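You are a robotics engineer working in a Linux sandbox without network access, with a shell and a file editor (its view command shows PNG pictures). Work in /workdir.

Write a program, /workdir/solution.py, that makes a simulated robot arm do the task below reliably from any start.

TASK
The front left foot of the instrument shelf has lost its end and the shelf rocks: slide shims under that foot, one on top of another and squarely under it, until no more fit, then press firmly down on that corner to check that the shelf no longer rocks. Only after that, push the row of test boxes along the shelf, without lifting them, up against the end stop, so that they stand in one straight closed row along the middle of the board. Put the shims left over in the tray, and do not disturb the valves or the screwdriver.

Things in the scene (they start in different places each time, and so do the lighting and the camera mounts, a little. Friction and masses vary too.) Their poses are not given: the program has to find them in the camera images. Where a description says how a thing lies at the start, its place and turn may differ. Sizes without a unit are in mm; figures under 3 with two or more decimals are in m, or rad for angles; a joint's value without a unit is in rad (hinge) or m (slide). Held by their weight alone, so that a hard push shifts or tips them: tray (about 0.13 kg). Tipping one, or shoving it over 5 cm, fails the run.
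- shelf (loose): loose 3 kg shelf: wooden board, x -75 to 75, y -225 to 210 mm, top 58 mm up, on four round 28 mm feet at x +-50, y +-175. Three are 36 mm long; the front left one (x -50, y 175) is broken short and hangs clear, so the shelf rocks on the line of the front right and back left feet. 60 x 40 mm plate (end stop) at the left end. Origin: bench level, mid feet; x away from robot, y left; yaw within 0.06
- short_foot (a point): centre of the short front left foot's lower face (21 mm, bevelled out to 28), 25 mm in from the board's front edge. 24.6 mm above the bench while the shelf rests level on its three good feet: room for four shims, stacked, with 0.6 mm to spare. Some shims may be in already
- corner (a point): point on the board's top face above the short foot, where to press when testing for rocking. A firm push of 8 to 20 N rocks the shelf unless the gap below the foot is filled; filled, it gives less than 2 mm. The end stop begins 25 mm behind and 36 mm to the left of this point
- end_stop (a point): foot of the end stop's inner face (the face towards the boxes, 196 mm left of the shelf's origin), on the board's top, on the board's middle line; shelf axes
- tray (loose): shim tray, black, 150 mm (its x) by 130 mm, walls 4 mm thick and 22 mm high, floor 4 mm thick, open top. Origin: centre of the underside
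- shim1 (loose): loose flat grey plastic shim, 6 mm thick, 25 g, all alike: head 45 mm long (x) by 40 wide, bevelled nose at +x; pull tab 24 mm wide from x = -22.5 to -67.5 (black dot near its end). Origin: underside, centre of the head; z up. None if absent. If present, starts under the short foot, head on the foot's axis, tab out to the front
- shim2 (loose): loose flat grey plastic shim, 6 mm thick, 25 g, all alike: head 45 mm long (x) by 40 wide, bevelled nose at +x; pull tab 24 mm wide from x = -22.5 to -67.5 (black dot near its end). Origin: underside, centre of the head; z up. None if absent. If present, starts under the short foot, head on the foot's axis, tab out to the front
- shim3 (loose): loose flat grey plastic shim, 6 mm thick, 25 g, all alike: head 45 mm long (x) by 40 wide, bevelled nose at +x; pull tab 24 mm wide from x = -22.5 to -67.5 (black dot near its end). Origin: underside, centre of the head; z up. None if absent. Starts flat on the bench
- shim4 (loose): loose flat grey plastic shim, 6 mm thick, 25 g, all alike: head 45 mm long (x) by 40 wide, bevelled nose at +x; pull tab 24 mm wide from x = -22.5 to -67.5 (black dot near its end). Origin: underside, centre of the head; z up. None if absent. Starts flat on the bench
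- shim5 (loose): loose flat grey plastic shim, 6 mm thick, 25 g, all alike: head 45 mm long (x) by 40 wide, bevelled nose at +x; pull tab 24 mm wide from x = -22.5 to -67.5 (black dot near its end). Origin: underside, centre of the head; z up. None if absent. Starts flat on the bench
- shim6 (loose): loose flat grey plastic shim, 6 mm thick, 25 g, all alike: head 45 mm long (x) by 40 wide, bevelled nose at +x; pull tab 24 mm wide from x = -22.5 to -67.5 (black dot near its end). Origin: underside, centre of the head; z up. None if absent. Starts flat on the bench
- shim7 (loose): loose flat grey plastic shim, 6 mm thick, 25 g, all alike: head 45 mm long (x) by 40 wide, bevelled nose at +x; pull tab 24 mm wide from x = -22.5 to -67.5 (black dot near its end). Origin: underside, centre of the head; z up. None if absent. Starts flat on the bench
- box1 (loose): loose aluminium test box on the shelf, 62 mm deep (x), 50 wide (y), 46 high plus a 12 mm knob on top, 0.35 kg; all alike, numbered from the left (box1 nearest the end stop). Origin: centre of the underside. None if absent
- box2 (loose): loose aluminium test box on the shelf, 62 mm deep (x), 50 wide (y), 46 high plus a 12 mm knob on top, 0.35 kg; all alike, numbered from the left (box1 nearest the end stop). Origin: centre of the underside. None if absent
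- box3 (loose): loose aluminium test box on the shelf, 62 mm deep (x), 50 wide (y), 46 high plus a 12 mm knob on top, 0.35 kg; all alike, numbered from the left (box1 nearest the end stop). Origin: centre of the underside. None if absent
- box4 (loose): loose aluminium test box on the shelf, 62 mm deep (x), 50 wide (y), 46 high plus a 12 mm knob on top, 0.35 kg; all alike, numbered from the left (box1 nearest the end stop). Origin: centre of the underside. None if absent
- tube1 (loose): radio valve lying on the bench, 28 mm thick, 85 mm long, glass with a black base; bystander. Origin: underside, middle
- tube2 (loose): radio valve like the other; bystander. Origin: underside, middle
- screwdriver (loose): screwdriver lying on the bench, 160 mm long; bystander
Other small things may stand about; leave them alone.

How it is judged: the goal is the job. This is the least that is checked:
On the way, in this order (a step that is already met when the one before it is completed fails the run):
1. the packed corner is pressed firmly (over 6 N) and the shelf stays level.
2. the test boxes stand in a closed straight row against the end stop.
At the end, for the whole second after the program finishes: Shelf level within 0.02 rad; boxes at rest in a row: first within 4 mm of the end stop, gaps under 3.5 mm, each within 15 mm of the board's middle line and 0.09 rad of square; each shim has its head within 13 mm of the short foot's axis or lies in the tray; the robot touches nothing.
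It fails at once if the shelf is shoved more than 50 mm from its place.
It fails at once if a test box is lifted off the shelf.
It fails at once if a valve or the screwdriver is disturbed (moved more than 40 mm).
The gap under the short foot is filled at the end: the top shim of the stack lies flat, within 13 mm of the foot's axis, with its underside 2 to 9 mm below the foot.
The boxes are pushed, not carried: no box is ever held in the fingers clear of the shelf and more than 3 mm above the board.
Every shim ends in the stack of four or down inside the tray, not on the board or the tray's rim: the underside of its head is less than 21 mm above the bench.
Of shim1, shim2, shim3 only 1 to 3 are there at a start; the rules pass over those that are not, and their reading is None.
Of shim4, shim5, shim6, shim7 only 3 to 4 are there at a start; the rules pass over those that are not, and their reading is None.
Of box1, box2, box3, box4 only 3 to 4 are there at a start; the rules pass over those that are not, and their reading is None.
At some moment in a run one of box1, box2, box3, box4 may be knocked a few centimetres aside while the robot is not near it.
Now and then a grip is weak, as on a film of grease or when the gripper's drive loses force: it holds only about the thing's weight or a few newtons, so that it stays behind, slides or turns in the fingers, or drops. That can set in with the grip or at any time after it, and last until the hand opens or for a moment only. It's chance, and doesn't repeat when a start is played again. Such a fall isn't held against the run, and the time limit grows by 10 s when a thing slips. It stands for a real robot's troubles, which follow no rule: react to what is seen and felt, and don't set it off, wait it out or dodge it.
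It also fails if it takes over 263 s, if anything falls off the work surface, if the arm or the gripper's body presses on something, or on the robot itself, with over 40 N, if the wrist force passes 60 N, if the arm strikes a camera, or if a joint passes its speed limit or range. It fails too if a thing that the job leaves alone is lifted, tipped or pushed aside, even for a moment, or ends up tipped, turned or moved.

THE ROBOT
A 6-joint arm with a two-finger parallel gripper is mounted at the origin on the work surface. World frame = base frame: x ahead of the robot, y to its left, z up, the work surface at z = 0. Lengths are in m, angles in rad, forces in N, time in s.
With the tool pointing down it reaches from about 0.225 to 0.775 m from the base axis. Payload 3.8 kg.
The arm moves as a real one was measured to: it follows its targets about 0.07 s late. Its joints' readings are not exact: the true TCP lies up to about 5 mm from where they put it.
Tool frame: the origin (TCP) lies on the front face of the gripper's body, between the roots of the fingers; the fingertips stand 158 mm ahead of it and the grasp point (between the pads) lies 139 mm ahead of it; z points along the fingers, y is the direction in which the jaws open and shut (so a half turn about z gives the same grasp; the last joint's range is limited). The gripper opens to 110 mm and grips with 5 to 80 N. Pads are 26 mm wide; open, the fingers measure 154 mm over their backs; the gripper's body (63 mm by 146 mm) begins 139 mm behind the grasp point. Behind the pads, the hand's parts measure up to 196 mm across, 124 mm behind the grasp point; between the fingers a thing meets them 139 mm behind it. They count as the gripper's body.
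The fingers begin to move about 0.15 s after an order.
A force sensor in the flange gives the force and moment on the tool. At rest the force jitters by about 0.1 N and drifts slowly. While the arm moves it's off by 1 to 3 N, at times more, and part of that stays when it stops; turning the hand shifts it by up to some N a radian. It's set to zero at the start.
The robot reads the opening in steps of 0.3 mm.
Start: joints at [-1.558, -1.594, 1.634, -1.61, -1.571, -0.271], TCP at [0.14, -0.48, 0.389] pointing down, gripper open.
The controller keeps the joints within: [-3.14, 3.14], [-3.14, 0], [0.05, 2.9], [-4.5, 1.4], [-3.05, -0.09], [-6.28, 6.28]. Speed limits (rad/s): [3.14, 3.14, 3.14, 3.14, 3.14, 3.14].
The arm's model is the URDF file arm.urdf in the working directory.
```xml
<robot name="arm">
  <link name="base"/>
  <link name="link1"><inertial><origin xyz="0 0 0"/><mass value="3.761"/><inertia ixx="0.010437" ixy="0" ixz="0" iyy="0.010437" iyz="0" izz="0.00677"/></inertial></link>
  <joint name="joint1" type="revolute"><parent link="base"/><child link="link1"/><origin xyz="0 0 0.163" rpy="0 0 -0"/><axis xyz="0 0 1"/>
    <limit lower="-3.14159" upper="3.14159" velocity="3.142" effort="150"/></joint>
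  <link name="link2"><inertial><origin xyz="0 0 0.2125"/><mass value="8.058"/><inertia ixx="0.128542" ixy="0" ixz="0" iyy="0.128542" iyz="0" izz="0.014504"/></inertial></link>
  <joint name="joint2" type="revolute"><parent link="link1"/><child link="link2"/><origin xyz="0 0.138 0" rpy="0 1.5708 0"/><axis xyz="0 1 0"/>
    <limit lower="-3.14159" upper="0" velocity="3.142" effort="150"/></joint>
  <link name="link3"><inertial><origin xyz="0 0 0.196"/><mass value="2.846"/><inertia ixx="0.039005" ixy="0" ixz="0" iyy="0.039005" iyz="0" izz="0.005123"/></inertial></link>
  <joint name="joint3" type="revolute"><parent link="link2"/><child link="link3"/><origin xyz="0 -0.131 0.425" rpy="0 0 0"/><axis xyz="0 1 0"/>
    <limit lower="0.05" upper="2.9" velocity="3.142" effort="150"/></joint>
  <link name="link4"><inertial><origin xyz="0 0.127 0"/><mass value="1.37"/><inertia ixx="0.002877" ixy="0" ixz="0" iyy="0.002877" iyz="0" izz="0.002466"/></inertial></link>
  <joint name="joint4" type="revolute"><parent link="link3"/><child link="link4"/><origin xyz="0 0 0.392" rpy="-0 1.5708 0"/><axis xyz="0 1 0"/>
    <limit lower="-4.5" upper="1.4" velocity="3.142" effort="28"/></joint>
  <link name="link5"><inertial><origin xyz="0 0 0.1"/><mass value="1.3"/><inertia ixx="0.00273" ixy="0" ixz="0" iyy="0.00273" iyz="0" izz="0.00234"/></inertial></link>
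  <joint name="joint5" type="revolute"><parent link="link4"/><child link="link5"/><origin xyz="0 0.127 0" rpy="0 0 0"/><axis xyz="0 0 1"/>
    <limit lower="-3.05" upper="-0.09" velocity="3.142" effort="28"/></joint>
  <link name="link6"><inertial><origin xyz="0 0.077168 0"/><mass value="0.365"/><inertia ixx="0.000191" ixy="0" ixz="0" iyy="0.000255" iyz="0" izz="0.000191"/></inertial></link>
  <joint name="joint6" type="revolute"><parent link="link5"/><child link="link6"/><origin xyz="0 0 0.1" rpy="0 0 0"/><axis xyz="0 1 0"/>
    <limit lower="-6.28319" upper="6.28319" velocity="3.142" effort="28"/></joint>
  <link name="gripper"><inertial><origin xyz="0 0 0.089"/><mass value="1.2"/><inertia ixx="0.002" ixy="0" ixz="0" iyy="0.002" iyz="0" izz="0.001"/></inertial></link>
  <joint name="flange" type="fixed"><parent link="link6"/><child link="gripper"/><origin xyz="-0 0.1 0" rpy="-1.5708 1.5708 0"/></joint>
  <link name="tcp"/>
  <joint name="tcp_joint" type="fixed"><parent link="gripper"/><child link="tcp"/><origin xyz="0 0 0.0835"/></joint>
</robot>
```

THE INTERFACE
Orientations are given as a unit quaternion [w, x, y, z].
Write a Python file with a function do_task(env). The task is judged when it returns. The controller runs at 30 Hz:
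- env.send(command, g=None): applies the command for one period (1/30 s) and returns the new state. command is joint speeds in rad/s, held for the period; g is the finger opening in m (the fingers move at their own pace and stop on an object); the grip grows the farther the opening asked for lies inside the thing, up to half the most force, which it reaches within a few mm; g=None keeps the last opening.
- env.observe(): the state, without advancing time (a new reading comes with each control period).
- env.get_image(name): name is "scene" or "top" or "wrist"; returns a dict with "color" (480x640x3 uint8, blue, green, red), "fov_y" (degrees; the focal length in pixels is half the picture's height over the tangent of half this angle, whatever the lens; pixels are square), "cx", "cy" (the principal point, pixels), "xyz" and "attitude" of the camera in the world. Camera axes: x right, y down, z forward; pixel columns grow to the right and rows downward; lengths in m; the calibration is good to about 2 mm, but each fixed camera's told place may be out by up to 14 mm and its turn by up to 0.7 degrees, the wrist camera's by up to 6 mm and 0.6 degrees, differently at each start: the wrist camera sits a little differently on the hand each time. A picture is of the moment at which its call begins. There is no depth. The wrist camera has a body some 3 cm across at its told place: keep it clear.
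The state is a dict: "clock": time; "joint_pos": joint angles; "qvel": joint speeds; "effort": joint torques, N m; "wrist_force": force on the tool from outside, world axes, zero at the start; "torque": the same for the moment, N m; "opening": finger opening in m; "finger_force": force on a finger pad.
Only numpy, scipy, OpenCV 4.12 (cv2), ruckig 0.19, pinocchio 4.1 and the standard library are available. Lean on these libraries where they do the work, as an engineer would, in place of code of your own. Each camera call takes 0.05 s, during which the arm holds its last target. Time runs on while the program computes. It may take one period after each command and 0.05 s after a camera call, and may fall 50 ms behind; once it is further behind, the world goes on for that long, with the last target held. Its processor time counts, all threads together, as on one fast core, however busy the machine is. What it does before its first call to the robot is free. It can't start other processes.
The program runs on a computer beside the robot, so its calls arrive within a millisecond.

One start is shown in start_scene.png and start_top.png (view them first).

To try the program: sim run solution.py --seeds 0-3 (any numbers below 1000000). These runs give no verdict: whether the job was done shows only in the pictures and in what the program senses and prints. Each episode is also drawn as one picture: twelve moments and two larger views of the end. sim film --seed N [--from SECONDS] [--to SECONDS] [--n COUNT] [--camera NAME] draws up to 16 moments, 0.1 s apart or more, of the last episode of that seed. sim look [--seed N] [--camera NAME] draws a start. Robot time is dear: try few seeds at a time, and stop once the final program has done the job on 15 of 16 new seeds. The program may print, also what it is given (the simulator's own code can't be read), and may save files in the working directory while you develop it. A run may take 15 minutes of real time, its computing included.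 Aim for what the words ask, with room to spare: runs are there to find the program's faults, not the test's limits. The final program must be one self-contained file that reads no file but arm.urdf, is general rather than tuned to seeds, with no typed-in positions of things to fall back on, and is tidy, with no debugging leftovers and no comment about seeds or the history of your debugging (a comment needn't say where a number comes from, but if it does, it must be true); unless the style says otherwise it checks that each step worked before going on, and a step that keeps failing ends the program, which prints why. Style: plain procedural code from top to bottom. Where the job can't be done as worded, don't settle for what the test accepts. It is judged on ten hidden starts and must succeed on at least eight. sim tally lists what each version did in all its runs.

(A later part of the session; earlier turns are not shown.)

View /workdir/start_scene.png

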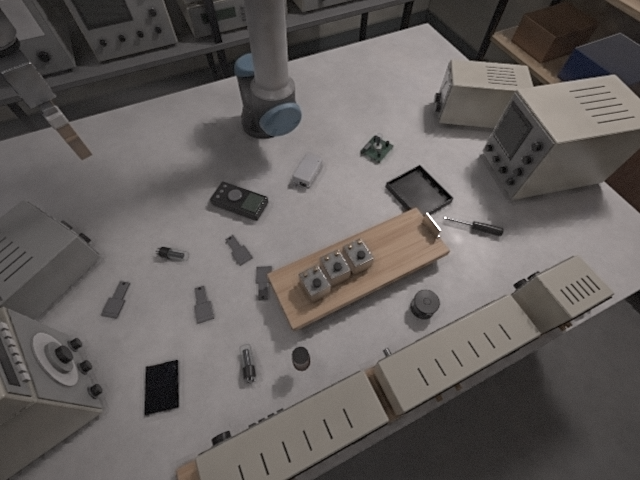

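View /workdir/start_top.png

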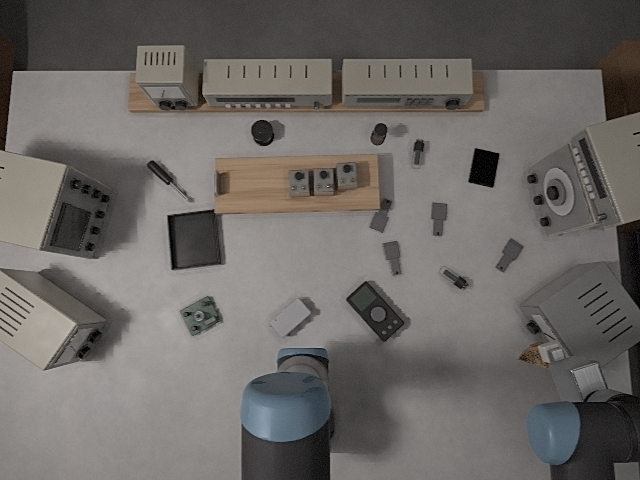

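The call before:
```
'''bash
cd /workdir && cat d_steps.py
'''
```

```text
# ---------------------------------------------------------------- finding things

def foot():
    return offset(cell.shelf, *FOOT)


def from_board(points):
    """How far world points lie outside the board, seen from above."""
    local = to_local(cell.shelf, points)
    return np.linalg.norm((local - np.clip(local, BOARD_LOW, BOARD_HIGH))[..., :2], axis=-1)


def way_out(point):
    """The level direction that leads away from the board at a point beside it or just under its edge."""
    local = to_local(cell.shelf, point)
    inset = 0 if from_board(point) > 0.001 else 0.02
    way = (local - np.clip(local, BOARD_LOW + inset, BOARD_HIGH - inset)) * [1, 1, 0] - [1e-6, 0, 0]
    return turn(cell.shelf[3]) @ way / np.linalg.norm(way)


def heading_for(yaw):
    """The same direction, in the turn of the wrist that lies around the foot's and the tray's."""
    return wrap(yaw - np.pi / 4) + np.pi / 4


def in_tray(shim):
    return (abs(to_local(cell.tray, to_world(shim, SHIM.points))[:, :2]) < (0.074, 0.064)).all()


def is_loose(fit):
    """Whether a fit may be a shim that has yet to be dealt with."""
    behind_end_stop = len(fit.face) < 0.7 * len(SHIM_FACE) and relative(cell.shelf, fit.pose)[1] > FOOT[1]
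    return (distance(fit.pose, foot()) > 0.025 and distance(fit.pose, (0, 0)) < REACH
            and not behind_end_stop and not in_tray(fit.pose))


def note_shims(fits):
    for fit in fits:
        if is_loose(fit) and not any(same_shim(fit, other) for other in cell.loose):
            cell.loose.append(fit)


def note_shims_from_top(view):
    note_shims(find_shims(view, at_height(WORKSPACE, cell.shelf[2]), WORKSPACE_REACH, 0.0025, 0.53, 0.8, 40))


def note_shims_from_wrist(view):
    reach = 0.7 * view.place[2]
    note_shims(find_shims(view, np.r_[view.place[:2], cell.shelf[2], 0], (reach, reach), 0.0022, 0.37, 0.79, 40))


def look_from(places):
    """Wrist pictures from poses given in the shelf's frame."""
    views = []
    for place in places:
        travel(offset(cell.shelf, *place), WIDE_OPEN)
        views.append(look())
    return views


def survey():
    """Calibrate both cameras on the board's outline, then find the tray, the shims and the clutter."""
    cell.mounts = {"wrist": np.zeros(6), "top": np.zeros(6)}
    top = look("top")
    cell.shelf = rough_shelf(top)
    views = look_from([(-0.18, -0.3, SURVEY_HEIGHT, 0), (-0.03, -0.08, SURVEY_HEIGHT, -np.pi / 2),
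                       (-0.09, 0, SAFE_HEIGHT, 0), (0, 0.07, SAFE_HEIGHT, np.pi / 2),
                       (-0.04, 0, SAFE_HEIGHT + 0.02, np.pi)])
    fit_board(views[1:], [0.1, 0.1, 0.003, 0.1], [0.003] * 3 + [0.005, 0.005, 0.015], (30, 10, 4))
    fit_board([top], [1e-6] * 4, [0.01] * 3 + [0.008] * 3, (14, 6, 3))
    set_mount(views[0], cell.mounts["wrist"])
    arm.camera = to_local(arm.pose, views[-1].place)
    cell.boxes = max(FEWEST_BOXES, len(find_boxes(views[2])))

    trays = find(top, TRAY, at_height(WORKSPACE, cell.shelf[2]), WORKSPACE_REACH, ANY_YAW / 2, 0.003, 0.55, 0.8)
    if not trays:
        raise Failed("the tray is not in the top camera's picture")
    cell.tray = trays[0].pose

    dark = np.argwhere(top.total < 0.5 * cv2.blur(top.total, (61, 61)))[::2, ::-1]
    dark = back_project(top, dark, 0.015)
    cell.clutter = dark[from_board(dark) > 0.02, :2]

    cell.loose = []
    for view in views[0], views[-1]:
        note_shims_from_wrist(view)
    note_shims_from_top(top)
    say(f"found the shelf, the tray, {cell.boxes} boxes and {len(cell.loose)} loose shims")
    if len(cell.loose) < FEWEST_LOOSE_SHIMS:
        cell.faults.add("too few shims were in sight: one may lie hidden under the board")


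def view_from_top():
    """A picture from the top camera, with the arm back at its start and out of the way."""
    move(at_height(arm.pose, arm.home[2]))
    move(arm.home)
    return look("top")


def look_for_lost_shim(near):
    """Look over the bench around a place, and from the top camera if that shows nothing new."""
    count = len(cell.loose)
    travel(np.r_[near[0] - 0.1, near[1], SURVEY_HEIGHT, 0], TAB_OPENING)
    note_shims_from_wrist(look())
    if len(cell.loose) == count:
        note_shims_from_top(view_from_top())


def look_at_shim(shim):
    """A close look at a shim whose pose is roughly known. None if it is not there."""
    body = to_world(shim, SHIM_FACE)
    outside = from_board(body)
    middle = np.average(body, axis=0, weights=np.minimum(outside, 0.005) + 1e-5)
    if (outside > 0).mean() > 0.7:
        viewpoint = offset(np.r_[middle[:2], SAFE_HEIGHT, heading_for(shim[3])], x=-0.07)
    else:  # stand off, so as to see in under the board
        out = way_out(middle)
        viewpoint = offset(np.r_[middle[:2], SAFE_HEIGHT, heading_for(np.arctan2(out[1], out[0]))], x=-0.025)
    travel(viewpoint, TAB_OPENING)
    fits = find_shims(look(), np.r_[middle[:2], cell.shelf[2], 0], (0.07, 0.07), 0.0015, 0.36, 0.78, 16)
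    fits = [fit for fit in fits if distance(fit.face.mean(axis=0), middle) < 0.035 and is_loose(fit)]
    if not fits:
        return None
    cell.loose = [other for other in cell.loose if not same_shim(fits[0], other)]
    return fits[0].pose


def room_around(points):
    """Distance from these world points to the nearest of the things that are to be left alone."""
    return cdist(points[:, :2], cell.clutter).min(initial=1.0)


# ---------------------------------------------------------------- handling a shim

def tab_clearance(shim):
    """The room between the board and the fingers, were they astride the shim's tab."""
    fingers = polygon_edges(rectangle((-FINGER_HALF_WIDTH, -0.043), (FINGER_HALF_WIDTH, 0.043)), 0, 0.006)
    return from_board(to_world(offset(shim, x=-TAB_GRIP), fingers[:, :3])).min()


def drag_clear(shim):
    """Press the shut fingertips on a shim that lies too near the board, and slide it out into the open.

    Returns where it should now be, or None if none of it is within the fingers' reach."""
    spots = to_world(shim, [(x, y, 0) for x in np.arange(-0.02, 0.021, 0.004) for y in (-0.016, 0, 0.016)]
                     + [(x, 0, 0) for x in np.arange(-0.062, -0.02, 0.004)])
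    outside = from_board(spots)
    middle = to_world(shim, SHIM.points.mean(axis=0))
    best = np.argmax(np.minimum(outside, 0.016) - 0.1 * np.linalg.norm(spots - middle, axis=1))
    if outside[best] < 0.002:
        return None
    out = way_out(spots[best])
    spot = spots[best] + out * max(0, FINGER_HALF_WIDTH + 0.003 - outside[best])

    body = to_world(shim, SHIM.points)
    feet = to_world(cell.shelf, [FOOT * [sx, sy, 1] for sx in (-1, 1) for sy in (-1, 1)])
    options = []
    for angle in np.linspace(-1.4, 1.4, 15):
        for length in np.arange(0.01, 0.125, 0.01):
            shift = turn(angle) @ out * length
            swept = np.vstack([body + shift * share for share in (0.33, 0.67, 1)])
            enough = tab_clearance(shim + np.r_[shift, 0]) > TAB_ROOM + 0.006
            if enough or length > 0.115:
                crowding = max(0, 0.03 - room_around(swept)) + max(0, 0.018 - cdist(swept[:, :2], feet[:, :2]).min())
                options.append((length + 10 * crowding, np.r_[shift, 0]))
                break
    shift = min(options, key=lambda option: option[0])[1]

    travel(np.r_[spot[:2], SAFE_HEIGHT, arm.pose[3] + wrap(2 * (np.arctan2(out[1], out[0]) - arm.pose[3])) / 2], 0)
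    if lower(cell.shelf[2] + SHIM_THICKNESS + 0.005):
        zero = rest(0.2)[2]
        if feel_down(0.012) is not None:
            press_down(4, zero, 0.4)
            start, periods = arm.pose, round(np.linalg.norm(shift) / 0.04 / DT)
            for k in range(1, periods + 1):
                shortfall = 4 - (arm.state["wrist_force"][2] - zero)
                tick(at_height(start + shift * k / periods, arm.pose[2] - 6e-6 * shortfall))
            rest(0.2)
            return shim + shift
    return shim


def holding():
    """Whether something as wide as a tab is between the closed jaws, however weakly gripped."""
    opening = arm.state["opening"]
    return opening < TAB_WIDTH + 0.002 and (arm.state["finger_force"] > 0.05 or opening > arm.grip + 0.001)


def pinch_tab():
    """Close on a tab. Returns whether it is there."""
    set_jaws(TAB_WIDTH - 0.0024)
    for _ in range(2):
        if arm.state["finger_force"] > TAB_FORCE:
            break
        arm.grip -= 0.0003
        rest(0.23)
    return holding()


def check_hold():
    """The held shim's pose relative to the hand, once the fingers and the camera agree that it is held flat."""
    if not holding():
        raise Slipped("the shim has left the fingers")
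    view = look()
    fit = refine(view, SHIM, offset(arm.pose, x=TAB_GRIP), free_height=True, hidden=view.hand)
    held = relative(arm.pose, fit.pose)
    if fit.score < 0.42 or abs(held[0] - TAB_GRIP) > 0.004 or not -0.005 < held[2] < 0.009 or abs(held[3]) > 0.06:
        raise Slipped("the shim has moved in the fingers")
    return held


def pick(shim):
    """Pick up a loose shim by its tab and bring it to the lane. False if it is not there or cannot be had."""
    shim = look_at_shim(shim)
    if shim is None:
        return False
    drags = 0
    while tab_clearance(shim) < TAB_ROOM:
        say("a shim's tab is too near the board to grip: dragging the shim out")
        shim = drag_clear(shim) if drags < 4 else None
        drags += 1
        if shim is None:
            cell.faults.add("a shim lies under the board and could not be drawn out")
            return False
        shim = look_at_shim(shim)
        if shim is None:
            raise Slipped("the shim did not go where it was dragged")

    shim[3] = heading_for(shim[3])
    move(at_height(offset(shim, x=-TAB_GRIP), SAFE_HEIGHT))
    if not lower(cell.shelf[2] + 0.009):  # a dropped shim may lie on something
        move(arm.pose + UP * 0.004, 0.1)
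    if feel_down(0.017, 0.011) is None:
        raise Slipped("the fingers found no bench beside the tab")
    move(arm.pose + UP * TIP_CLEARANCE)
    if not pinch_tab():
        raise Slipped("the jaws did not close on the tab")
    if from_board(to_world(shim, SHIM.points)).min() < 0.006:
        out = way_out(arm.pose[:3])
        length = next((length for length in np.arange(0.004, 0.08, 0.004)
                       if from_board(to_world(shim, SHIM.points) + out * length).min() > 0.006), 0.08)
        move(arm.pose + UP * 0.008, 0.1)
        move(arm.pose + np.r_[out * length, 0], 0.1, limit=10)
    move(at_height(arm.pose, cell.shelf[2] + CARRY_HEIGHT), 0.2, 1.0)
    check_hold()
    if relative(cell.shelf, arm.pose)[0] > LANE_X + 0.02:
        carry(in_lane(arm.pose))
    return True


def carry(goal):
    """Carry the held shim level to a pose, checking the hold on the way and whenever the grip slackens."""
    goal = at_height(goal, arm.pose[2])
    while True:
        legs = np.ceil(distance(goal, arm.pose) / 0.3 + 1e-6)
        slack = arm.state["finger_force"] / 2
        arrived = move(arm.pose + (goal - arm.pose) / legs, 0.3, 1.0,
                       until=lambda: arm.state["finger_force"] < slack or not holding())
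        held = check_hold()
        if arrived and legs == 1:
            return held


def in_lane(pose):
    """The pose in the lane in front of the shelf that is abreast of this one."""
    return np.r_[to_world(cell.shelf, [LANE_X, relative(cell.shelf, pose)[1], 0]), pose[3]]


def lay_down():
    """Lay a badly held shim on a free patch of bench in the lane, to be picked up afresh."""
    spots = [offset(cell.shelf, LANE_X + dx, y) for dx in (0, -0.03) for y in np.arange(-0.45, 0.11, 0.02)]
    others = np.vstack([fit.face for fit in cell.loose] + [to_world(cell.tray, TRAY.points)])

    def cost(spot):
        body = to_world(offset(spot, x=TAB_GRIP), SHIM.points)
        room = min(room_around(body), cdist(body, others).min() + 0.01)
        return distance(spot, arm.pose) + 30 * max(0, 0.035 - room)

    move(at_height(arm.pose, RIM_HEIGHT), 0.2)
    move(at_height(min(spots, key=cost), RIM_HEIGHT), 0.3, 0.9, until=lambda: not holding())
    if holding():
        move(at_height(arm.pose, 0.08), 0.1)
        tilted = offset(arm.pose, x=-0.015)
        move(at_height(tilted, cell.shelf[2] + 0.005), 0.05, limit=7)


def recover(slip):
    """Empty the hand after a slip and find the shim again."""
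    cell.slips += 1
    if cell.slips > MOST_SLIPS:
        raise Failed(f"handling the shims keeps going wrong: {slip}")
    say(f"{slip}: looking for it to take it again")
    if holding():
        lay_down()
    set_jaws(TAB_OPENING)
    look_for_lost_shim(offset(arm.pose, x=TAB_GRIP / 2))


def take_next_shim():
    """Pick up the loose shim that is nearest the foot and easy to grip. False if there is none."""
    while cell.loose:
        cell.loose.sort(key=lambda fit: distance(fit.pose, foot()) + (tab_clearance(fit.pose) < TAB_ROOM))
        if pick(cell.loose.pop(0).pose):
            return True
    return False


# ---------------------------------------------------------------- packing the foot

def look_at_foot():
    """A picture of the stack's tabs, in which the shelf's pose is also measured afresh."""
    goal = offset(foot(), x=BOARD_LOW[0] - FOOT[0] - 0.003 - arm.camera[0], z=0.085)
    if distance(arm.pose, goal) < 0.12 and arm.pose[2] < goal[2]:
        move(at_height(arm.pose, CARRY_HEIGHT))
        move(goal)
    else:
        travel(at_height(goal, SAFE_HEIGHT), TAB_OPENING)
        move(goal)
    view = look()
    fit_board([view], [0.005, 0.005, 1e-6, 0.004], [1e-6] * 6, (12, 4))
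    return view


def touch_bench():
    """Feel the bench's height just in front of the stack."""
    arm.grip = 0
    move(offset(foot(), x=-0.095, z=0.035))
    height = feel_down(0.014, 0.006) if lower(cell.shelf[2] + 0.006) else None
    if height is None:
        raise Failed("the bench in front of the short foot is not where it was seen")
    cell.bench = height


def count_stack():
    """How many shims high the stack is, from where the shut fingers touch its tabs. None if not a whole number."""
    arm.grip = 0
    above = at_height(offset(foot(), x=-TAB_GRIP), cell.bench + 0.03)
    move(at_height(arm.pose, max(arm.pose[2], above[2])))
    move(above, 0.2, limit=8)
    height = feel_down(0.034, 0.018)
    move(above)
    if height is None:
        return None
    layers = (height - cell.bench) / SHIM_THICKNESS
    return round(layers) if abs(layers - round(layers)) < 0.3 else None


def grip_height(layer):
    """The fingertips' height for gripping a shim that lies on `layer` others, without catching those."""
    return cell.bench + layer * SHIM_THICKNESS + TIP_CLEARANCE


def hand_for(shim, held):
    """The hand's pose that puts a shim, held at `held` in it, at a given pose."""
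    return offset(offset(shim, yaw=-held[3]), -held[0], -held[1])


def slide_home(held):
    """With the jaws astride the tab of the top shim, grip it, slide it under the foot and let go."""
    if pinch_tab():
        move(arm.pose + UP * 0.0002)
        move(at_height(hand_for(foot(), held), arm.pose[2]), 0.03, 0.3, limit=14)
        rest(0.15)
    set_jaws(TAB_OPENING)


def insert(layer):
    """Lay the held shim on the stack of `layer` shims and slide it under the foot."""
    before = offset(foot(), x=-TAB_GRIP - 0.054)
    held = carry(before)
    landing = hand_for(offset(foot(), x=-LANDING), held)
    over = grip_height(layer) + 0.004
    if lower(over) and holding() and move(at_height(landing, over), 0.08, 0.6, limit=6) and holding():
        move(at_height(landing, grip_height(layer)), 0.015, limit=5)
        set_jaws(TAB_WIDTH + 0.003)  # lets it settle flat
        move(at_height(landing, grip_height(layer)), 0.02, limit=5)
        slide_home(held)
    elif holding():
        move(at_height(offset(before, x=-0.006), arm.pose[2]), 0.08)
        raise Slipped("the shim met something on its way to the stack")
    else:
        set_jaws(TAB_OPENING)


def square_top_shim(layer):
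    """See and feel that a shim now lies on the `layer` others, squarely under the foot; correct it if need be."""
    for slack in (1, 1.25, 1.5, 1.75):
        view = look_at_foot()
        seat = offset(foot(), z=layer * SHIM_THICKNESS)
        fits = find(view, SHIM, offset(seat, x=-0.03), (0.046, 0.025), np.arange(-8, 9) * 0.06, 0.001, 0.25, 0.55, 6)
        shim = relative(seat, fits[0].pose) if fits else None
        if shim is None or shim[0] < -0.048 or abs(shim[1]) > 0.018:
            raise Slipped("the shim is not on the stack")
        error = np.hypot(*shim[:2])
        if error < 0.004 * slack and abs(shim[3]) < 0.07 * slack:
            if count_stack() != layer + 1:
                raise Slipped("the stack has not grown by one shim")
            say(f"shim {layer + 1} is in, {1000 * error:.1f} mm from the foot's axis, turned {shim[3]:.2f} rad")
            return
        say(f"shim {layer + 1} lies {1000 * error:.0f} mm off, turned {shim[3]:.2f} rad: gripping it again")
        grip = max(TAB_GRIP, shim[0] + 0.044)
        move(at_height(offset(fits[0].pose, x=-grip), arm.pose[2]))
        if not lower(grip_height(layer)):
            raise Slipped("the shim does not lie flat on the stack")
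        slide_home([grip, 0, 0, 0])
    raise Failed(f"shim {layer + 1} will not go squarely under the foot")


def pack_foot():
    look_at_foot()
    touch_bench()
    layers = count_stack()
    if layers is None:
        raise Failed("what lies under the short foot is not a whole number of shims high")
    say(f"shims under the foot at the start: {layers}")
    while (layers + 1) * SHIM_THICKNESS < FOOT_GAP:
        try:
            if not take_next_shim():
                note_shims_from_top(view_from_top())
                if not take_next_shim():
                    raise Failed(f"no more shims are to be seen, and the stack is only {layers} high")
            insert(layers)
            square_top_shim(layers)
            layers += 1
        except Slipped as slip:
            recover(slip)
    say(f"the stack is {layers} shims high and no more fit")


def press_corner():
    """Press firmly on the packed corner and measure how far it gives."""
    arm.grip = 0
    corner = offset(cell.shelf, *CORNER)
    move(at_height(arm.pose, cell.bench + BOARD_TOP + 0.02))
    move(at_height(corner, arm.pose[2]), 0.2)
    move(at_height(corner, cell.bench + BOARD_TOP + 0.004), 0.08, limit=6)
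    zero = rest(0.2)[2]
    touch = feel_down(0.008, 0.005)
    if touch is None:
        raise Failed("the shelf's corner is lower than it should be")
    force = press_down(PRESS_FORCE, zero, 2.0)
    give = touch - hand_now()[2]
    move(arm.pose + UP * 0.02, 0.1)
    say(f"pressed the corner with {force:.1f} N: it gave {1000 * give:.1f} mm")
    if force < 8 or give > 0.0025:  # 2 mm, and what the fingers themselves give
        raise Failed("the shelf still rocks")


# ---------------------------------------------------------------- the spare shims

def look_in_tray():
    """Measure the tray's pose afresh. Returns the hand's pose over it and the shims in it, in that frame."""
    heading = np.pi / 2 + wrap(4 * cell.tray[3]) / 4
    travel(offset(np.r_[cell.tray[:2], SAFE_HEIGHT, heading], x=-0.1), TAB_OPENING)
    view = look()
    trays = find(view, TRAY, cell.tray, (0.03, 0.03), np.arange(-8, 9) * 0.03, 0.0015, 0.3, 0.6, 4)
    if trays:
        cell.tray = trays[0].pose
    centre = np.r_[cell.tray[:3], np.pi / 2 + wrap(4 * cell.tray[3]) / 4]
    fits = find_shims(view, offset(centre, z=TRAY_FLOOR), (0.07, 0.07), 0.0015, 0.4, 0.78, 10)
    return centre, [relative(centre, fit.pose) for fit in fits if in_tray(fit.pose)]


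def put_in_tray(centre, side):
    """Lay the held shim in one half of the tray."""
    goal = offset(centre, x=0.0225 - TAB_GRIP, y=0.024 * side)
    carry(in_lane(offset(goal, x=-0.125)))
    move(at_height(arm.pose, RIM_HEIGHT), 0.2, 1.0)
    if relative(cell.shelf, goal)[0] > LANE_X + 0.02:
        carry(in_lane(goal))
    carry(goal)
    if lower(cell.shelf[2] + TRAY_FLOOR + SHIM_THICKNESS + 0.006):
        feel_down(0.018, 0.012)
    set_jaws(TAB_OPENING)


def tidy_shims():
    """Put the loose shims in the tray."""
    if not cell.loose:
        return
    centre, shims = look_in_tray()
    while True:
        try:
            if not take_next_shim():
                return
            side = 1 if sum(np.sign(shim[1]) for shim in shims) <= 0 else -1
            put_in_tray(centre, side)
            centre, shims = look_in_tray()
            if not any(abs(shim[1] - 0.024 * side) < 0.02 for shim in shims):
                raise Slipped("the shim is not where it was laid in the tray")
            say("a spare shim is in the tray")
        except Slipped as slip:
            recover(slip)


# ---------------------------------------------------------------- the boxes

def look_at_boxes():
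    """The boxes' poses on the shelf, whose own pose is measured afresh in the same picture."""
    for y, z in ((0, SAFE_HEIGHT + 0.045), (0.04, SURVEY_HEIGHT)):
        travel(offset(cell.shelf, -0.005 - arm.camera[0], y, z), WIDE_OPEN)
        view = look()
        fit_board([view], [0.005, 0.005, 0.002, 0.01], [1e-6] * 6, (12, 4))
        boxes = find_boxes(view)
        if len(boxes) >= cell.boxes:
            cell.boxes = len(boxes)
            return boxes
    raise Failed(f"only {len(boxes)} of the {cell.boxes} boxes are to be seen on the shelf")


def gaps(boxes):
    """The gap to the left of each box."""
    return -np.diff([END_STOP_Y + BOX_WIDTH / 2] + [box[1] for box in boxes]) - BOX_WIDTH


def in_line(box, slack=1):
    return abs(box[0]) < 0.003 * slack and abs(box[3]) < 0.03 * slack


def square_box(boxes, index):
    """Close the jaws until they just meet a box, and steer it over the board onto the middle line, square."""
    box, z = boxes[index], BOARD_TOP + 0.01
    sides = [END_STOP_Y + BOX_WIDTH / 2] + [other[1] for other in boxes] + [-np.inf]
    leftmost, rightmost = sides[index] - BOX_WIDTH - 0.002, sides[index + 2] + BOX_WIDTH + 0.002
    y = min(max(box[1], rightmost), leftmost) if rightmost < leftmost else (leftmost + rightmost) / 2
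    travel(offset(cell.shelf, box[0], box[1], SAFE_HEIGHT, np.pi / 2 + box[3]), BOX_DEPTH + 0.024)
    if not lower(cell.shelf[2] + z):
        return
    set_jaws(BOX_DEPTH + 0.006)
    set_jaws(BOX_DEPTH - 0.0005)
    if abs(box[0]) > 0.03:  # first clear of its neighbours' corners
        move(offset(cell.shelf, box[0], y, z, np.pi / 2), 0.05, 0.4, limit=12)
    move(offset(cell.shelf, 0, y, z, np.pi / 2), 0.05, 0.4, limit=12)
    rest(0.1)
    set_jaws(BOX_DEPTH + 0.016)


def push_row(boxes):
    """Push the last box with both fingers, and the others with it, until the row stands against the end stop."""
    z = BOARD_TOP + 0.01
    start = boxes[-1][1] - BOX_WIDTH / 2 - FINGER_HALF_WIDTH - 0.014
    end = END_STOP_Y - len(boxes) * BOX_WIDTH - FINGER_HALF_WIDTH
    travel(offset(cell.shelf, 0, start, SAFE_HEIGHT, np.pi / 2), 0.03)
    if not lower(cell.shelf[2] + z):
        return
    zero = rest(0.2)
    left = offset(cell.shelf, y=1) - cell.shelf

    def resisted():
        return (zero - arm.state["wrist_force"]) @ left[:3] > ROW_FORCE

    move(offset(cell.shelf, 0, max(start, end - 0.006), z, np.pi / 2), 0.05, 0.3, until=resisted)
    move(offset(cell.shelf, 0, end + 0.008, z, np.pi / 2), 0.005, 0.3, until=resisted)
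    move(arm.pose - 0.008 * left, 0.05)


def close_row():
    for _ in range(5):
        boxes = look_at_boxes()
        say(f"boxes: gaps {np.round(1000 * gaps(boxes), 1)} mm, "
            f"off the middle line {np.round([1000 * box[0] for box in boxes], 1)} mm, "
            f"turned {np.round([box[3] for box in boxes], 2)} rad")
        if gaps(boxes).max() < 0.0022 and all(in_line(box, 1.7) for box in boxes):
            return
        for index in range(len(boxes)):
            if not in_line(boxes[index]):
                square_box(boxes, index)
                if not in_line(boxes[index], 5):  # so large a move may have shifted its neighbours
                    boxes = look_at_boxes()
        push_row(boxes)
    raise Failed("the boxes will not stand in a closed straight row")


# ---------------------------------------------------------------- the job

def do_task(env):
    arm.env, arm.state, arm.grip = env, env.observe(), WIDE_OPEN
    arm.q = np.array(arm.state["joint_pos"])
    arm.pose = arm.home = hand_pose(arm.q)
    cell.slips, cell.faults = 0, set()
    try:
        survey()
        pack_foot()
        press_corner()
        tidy_shims()
        note_shims_from_top(view_from_top())
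        tidy_shims()
        close_row()
        say("not all done: " + "; ".join(cell.faults) if cell.faults else "done")
    except Failed as failure:
        say(f"stopped: {failure}")
```

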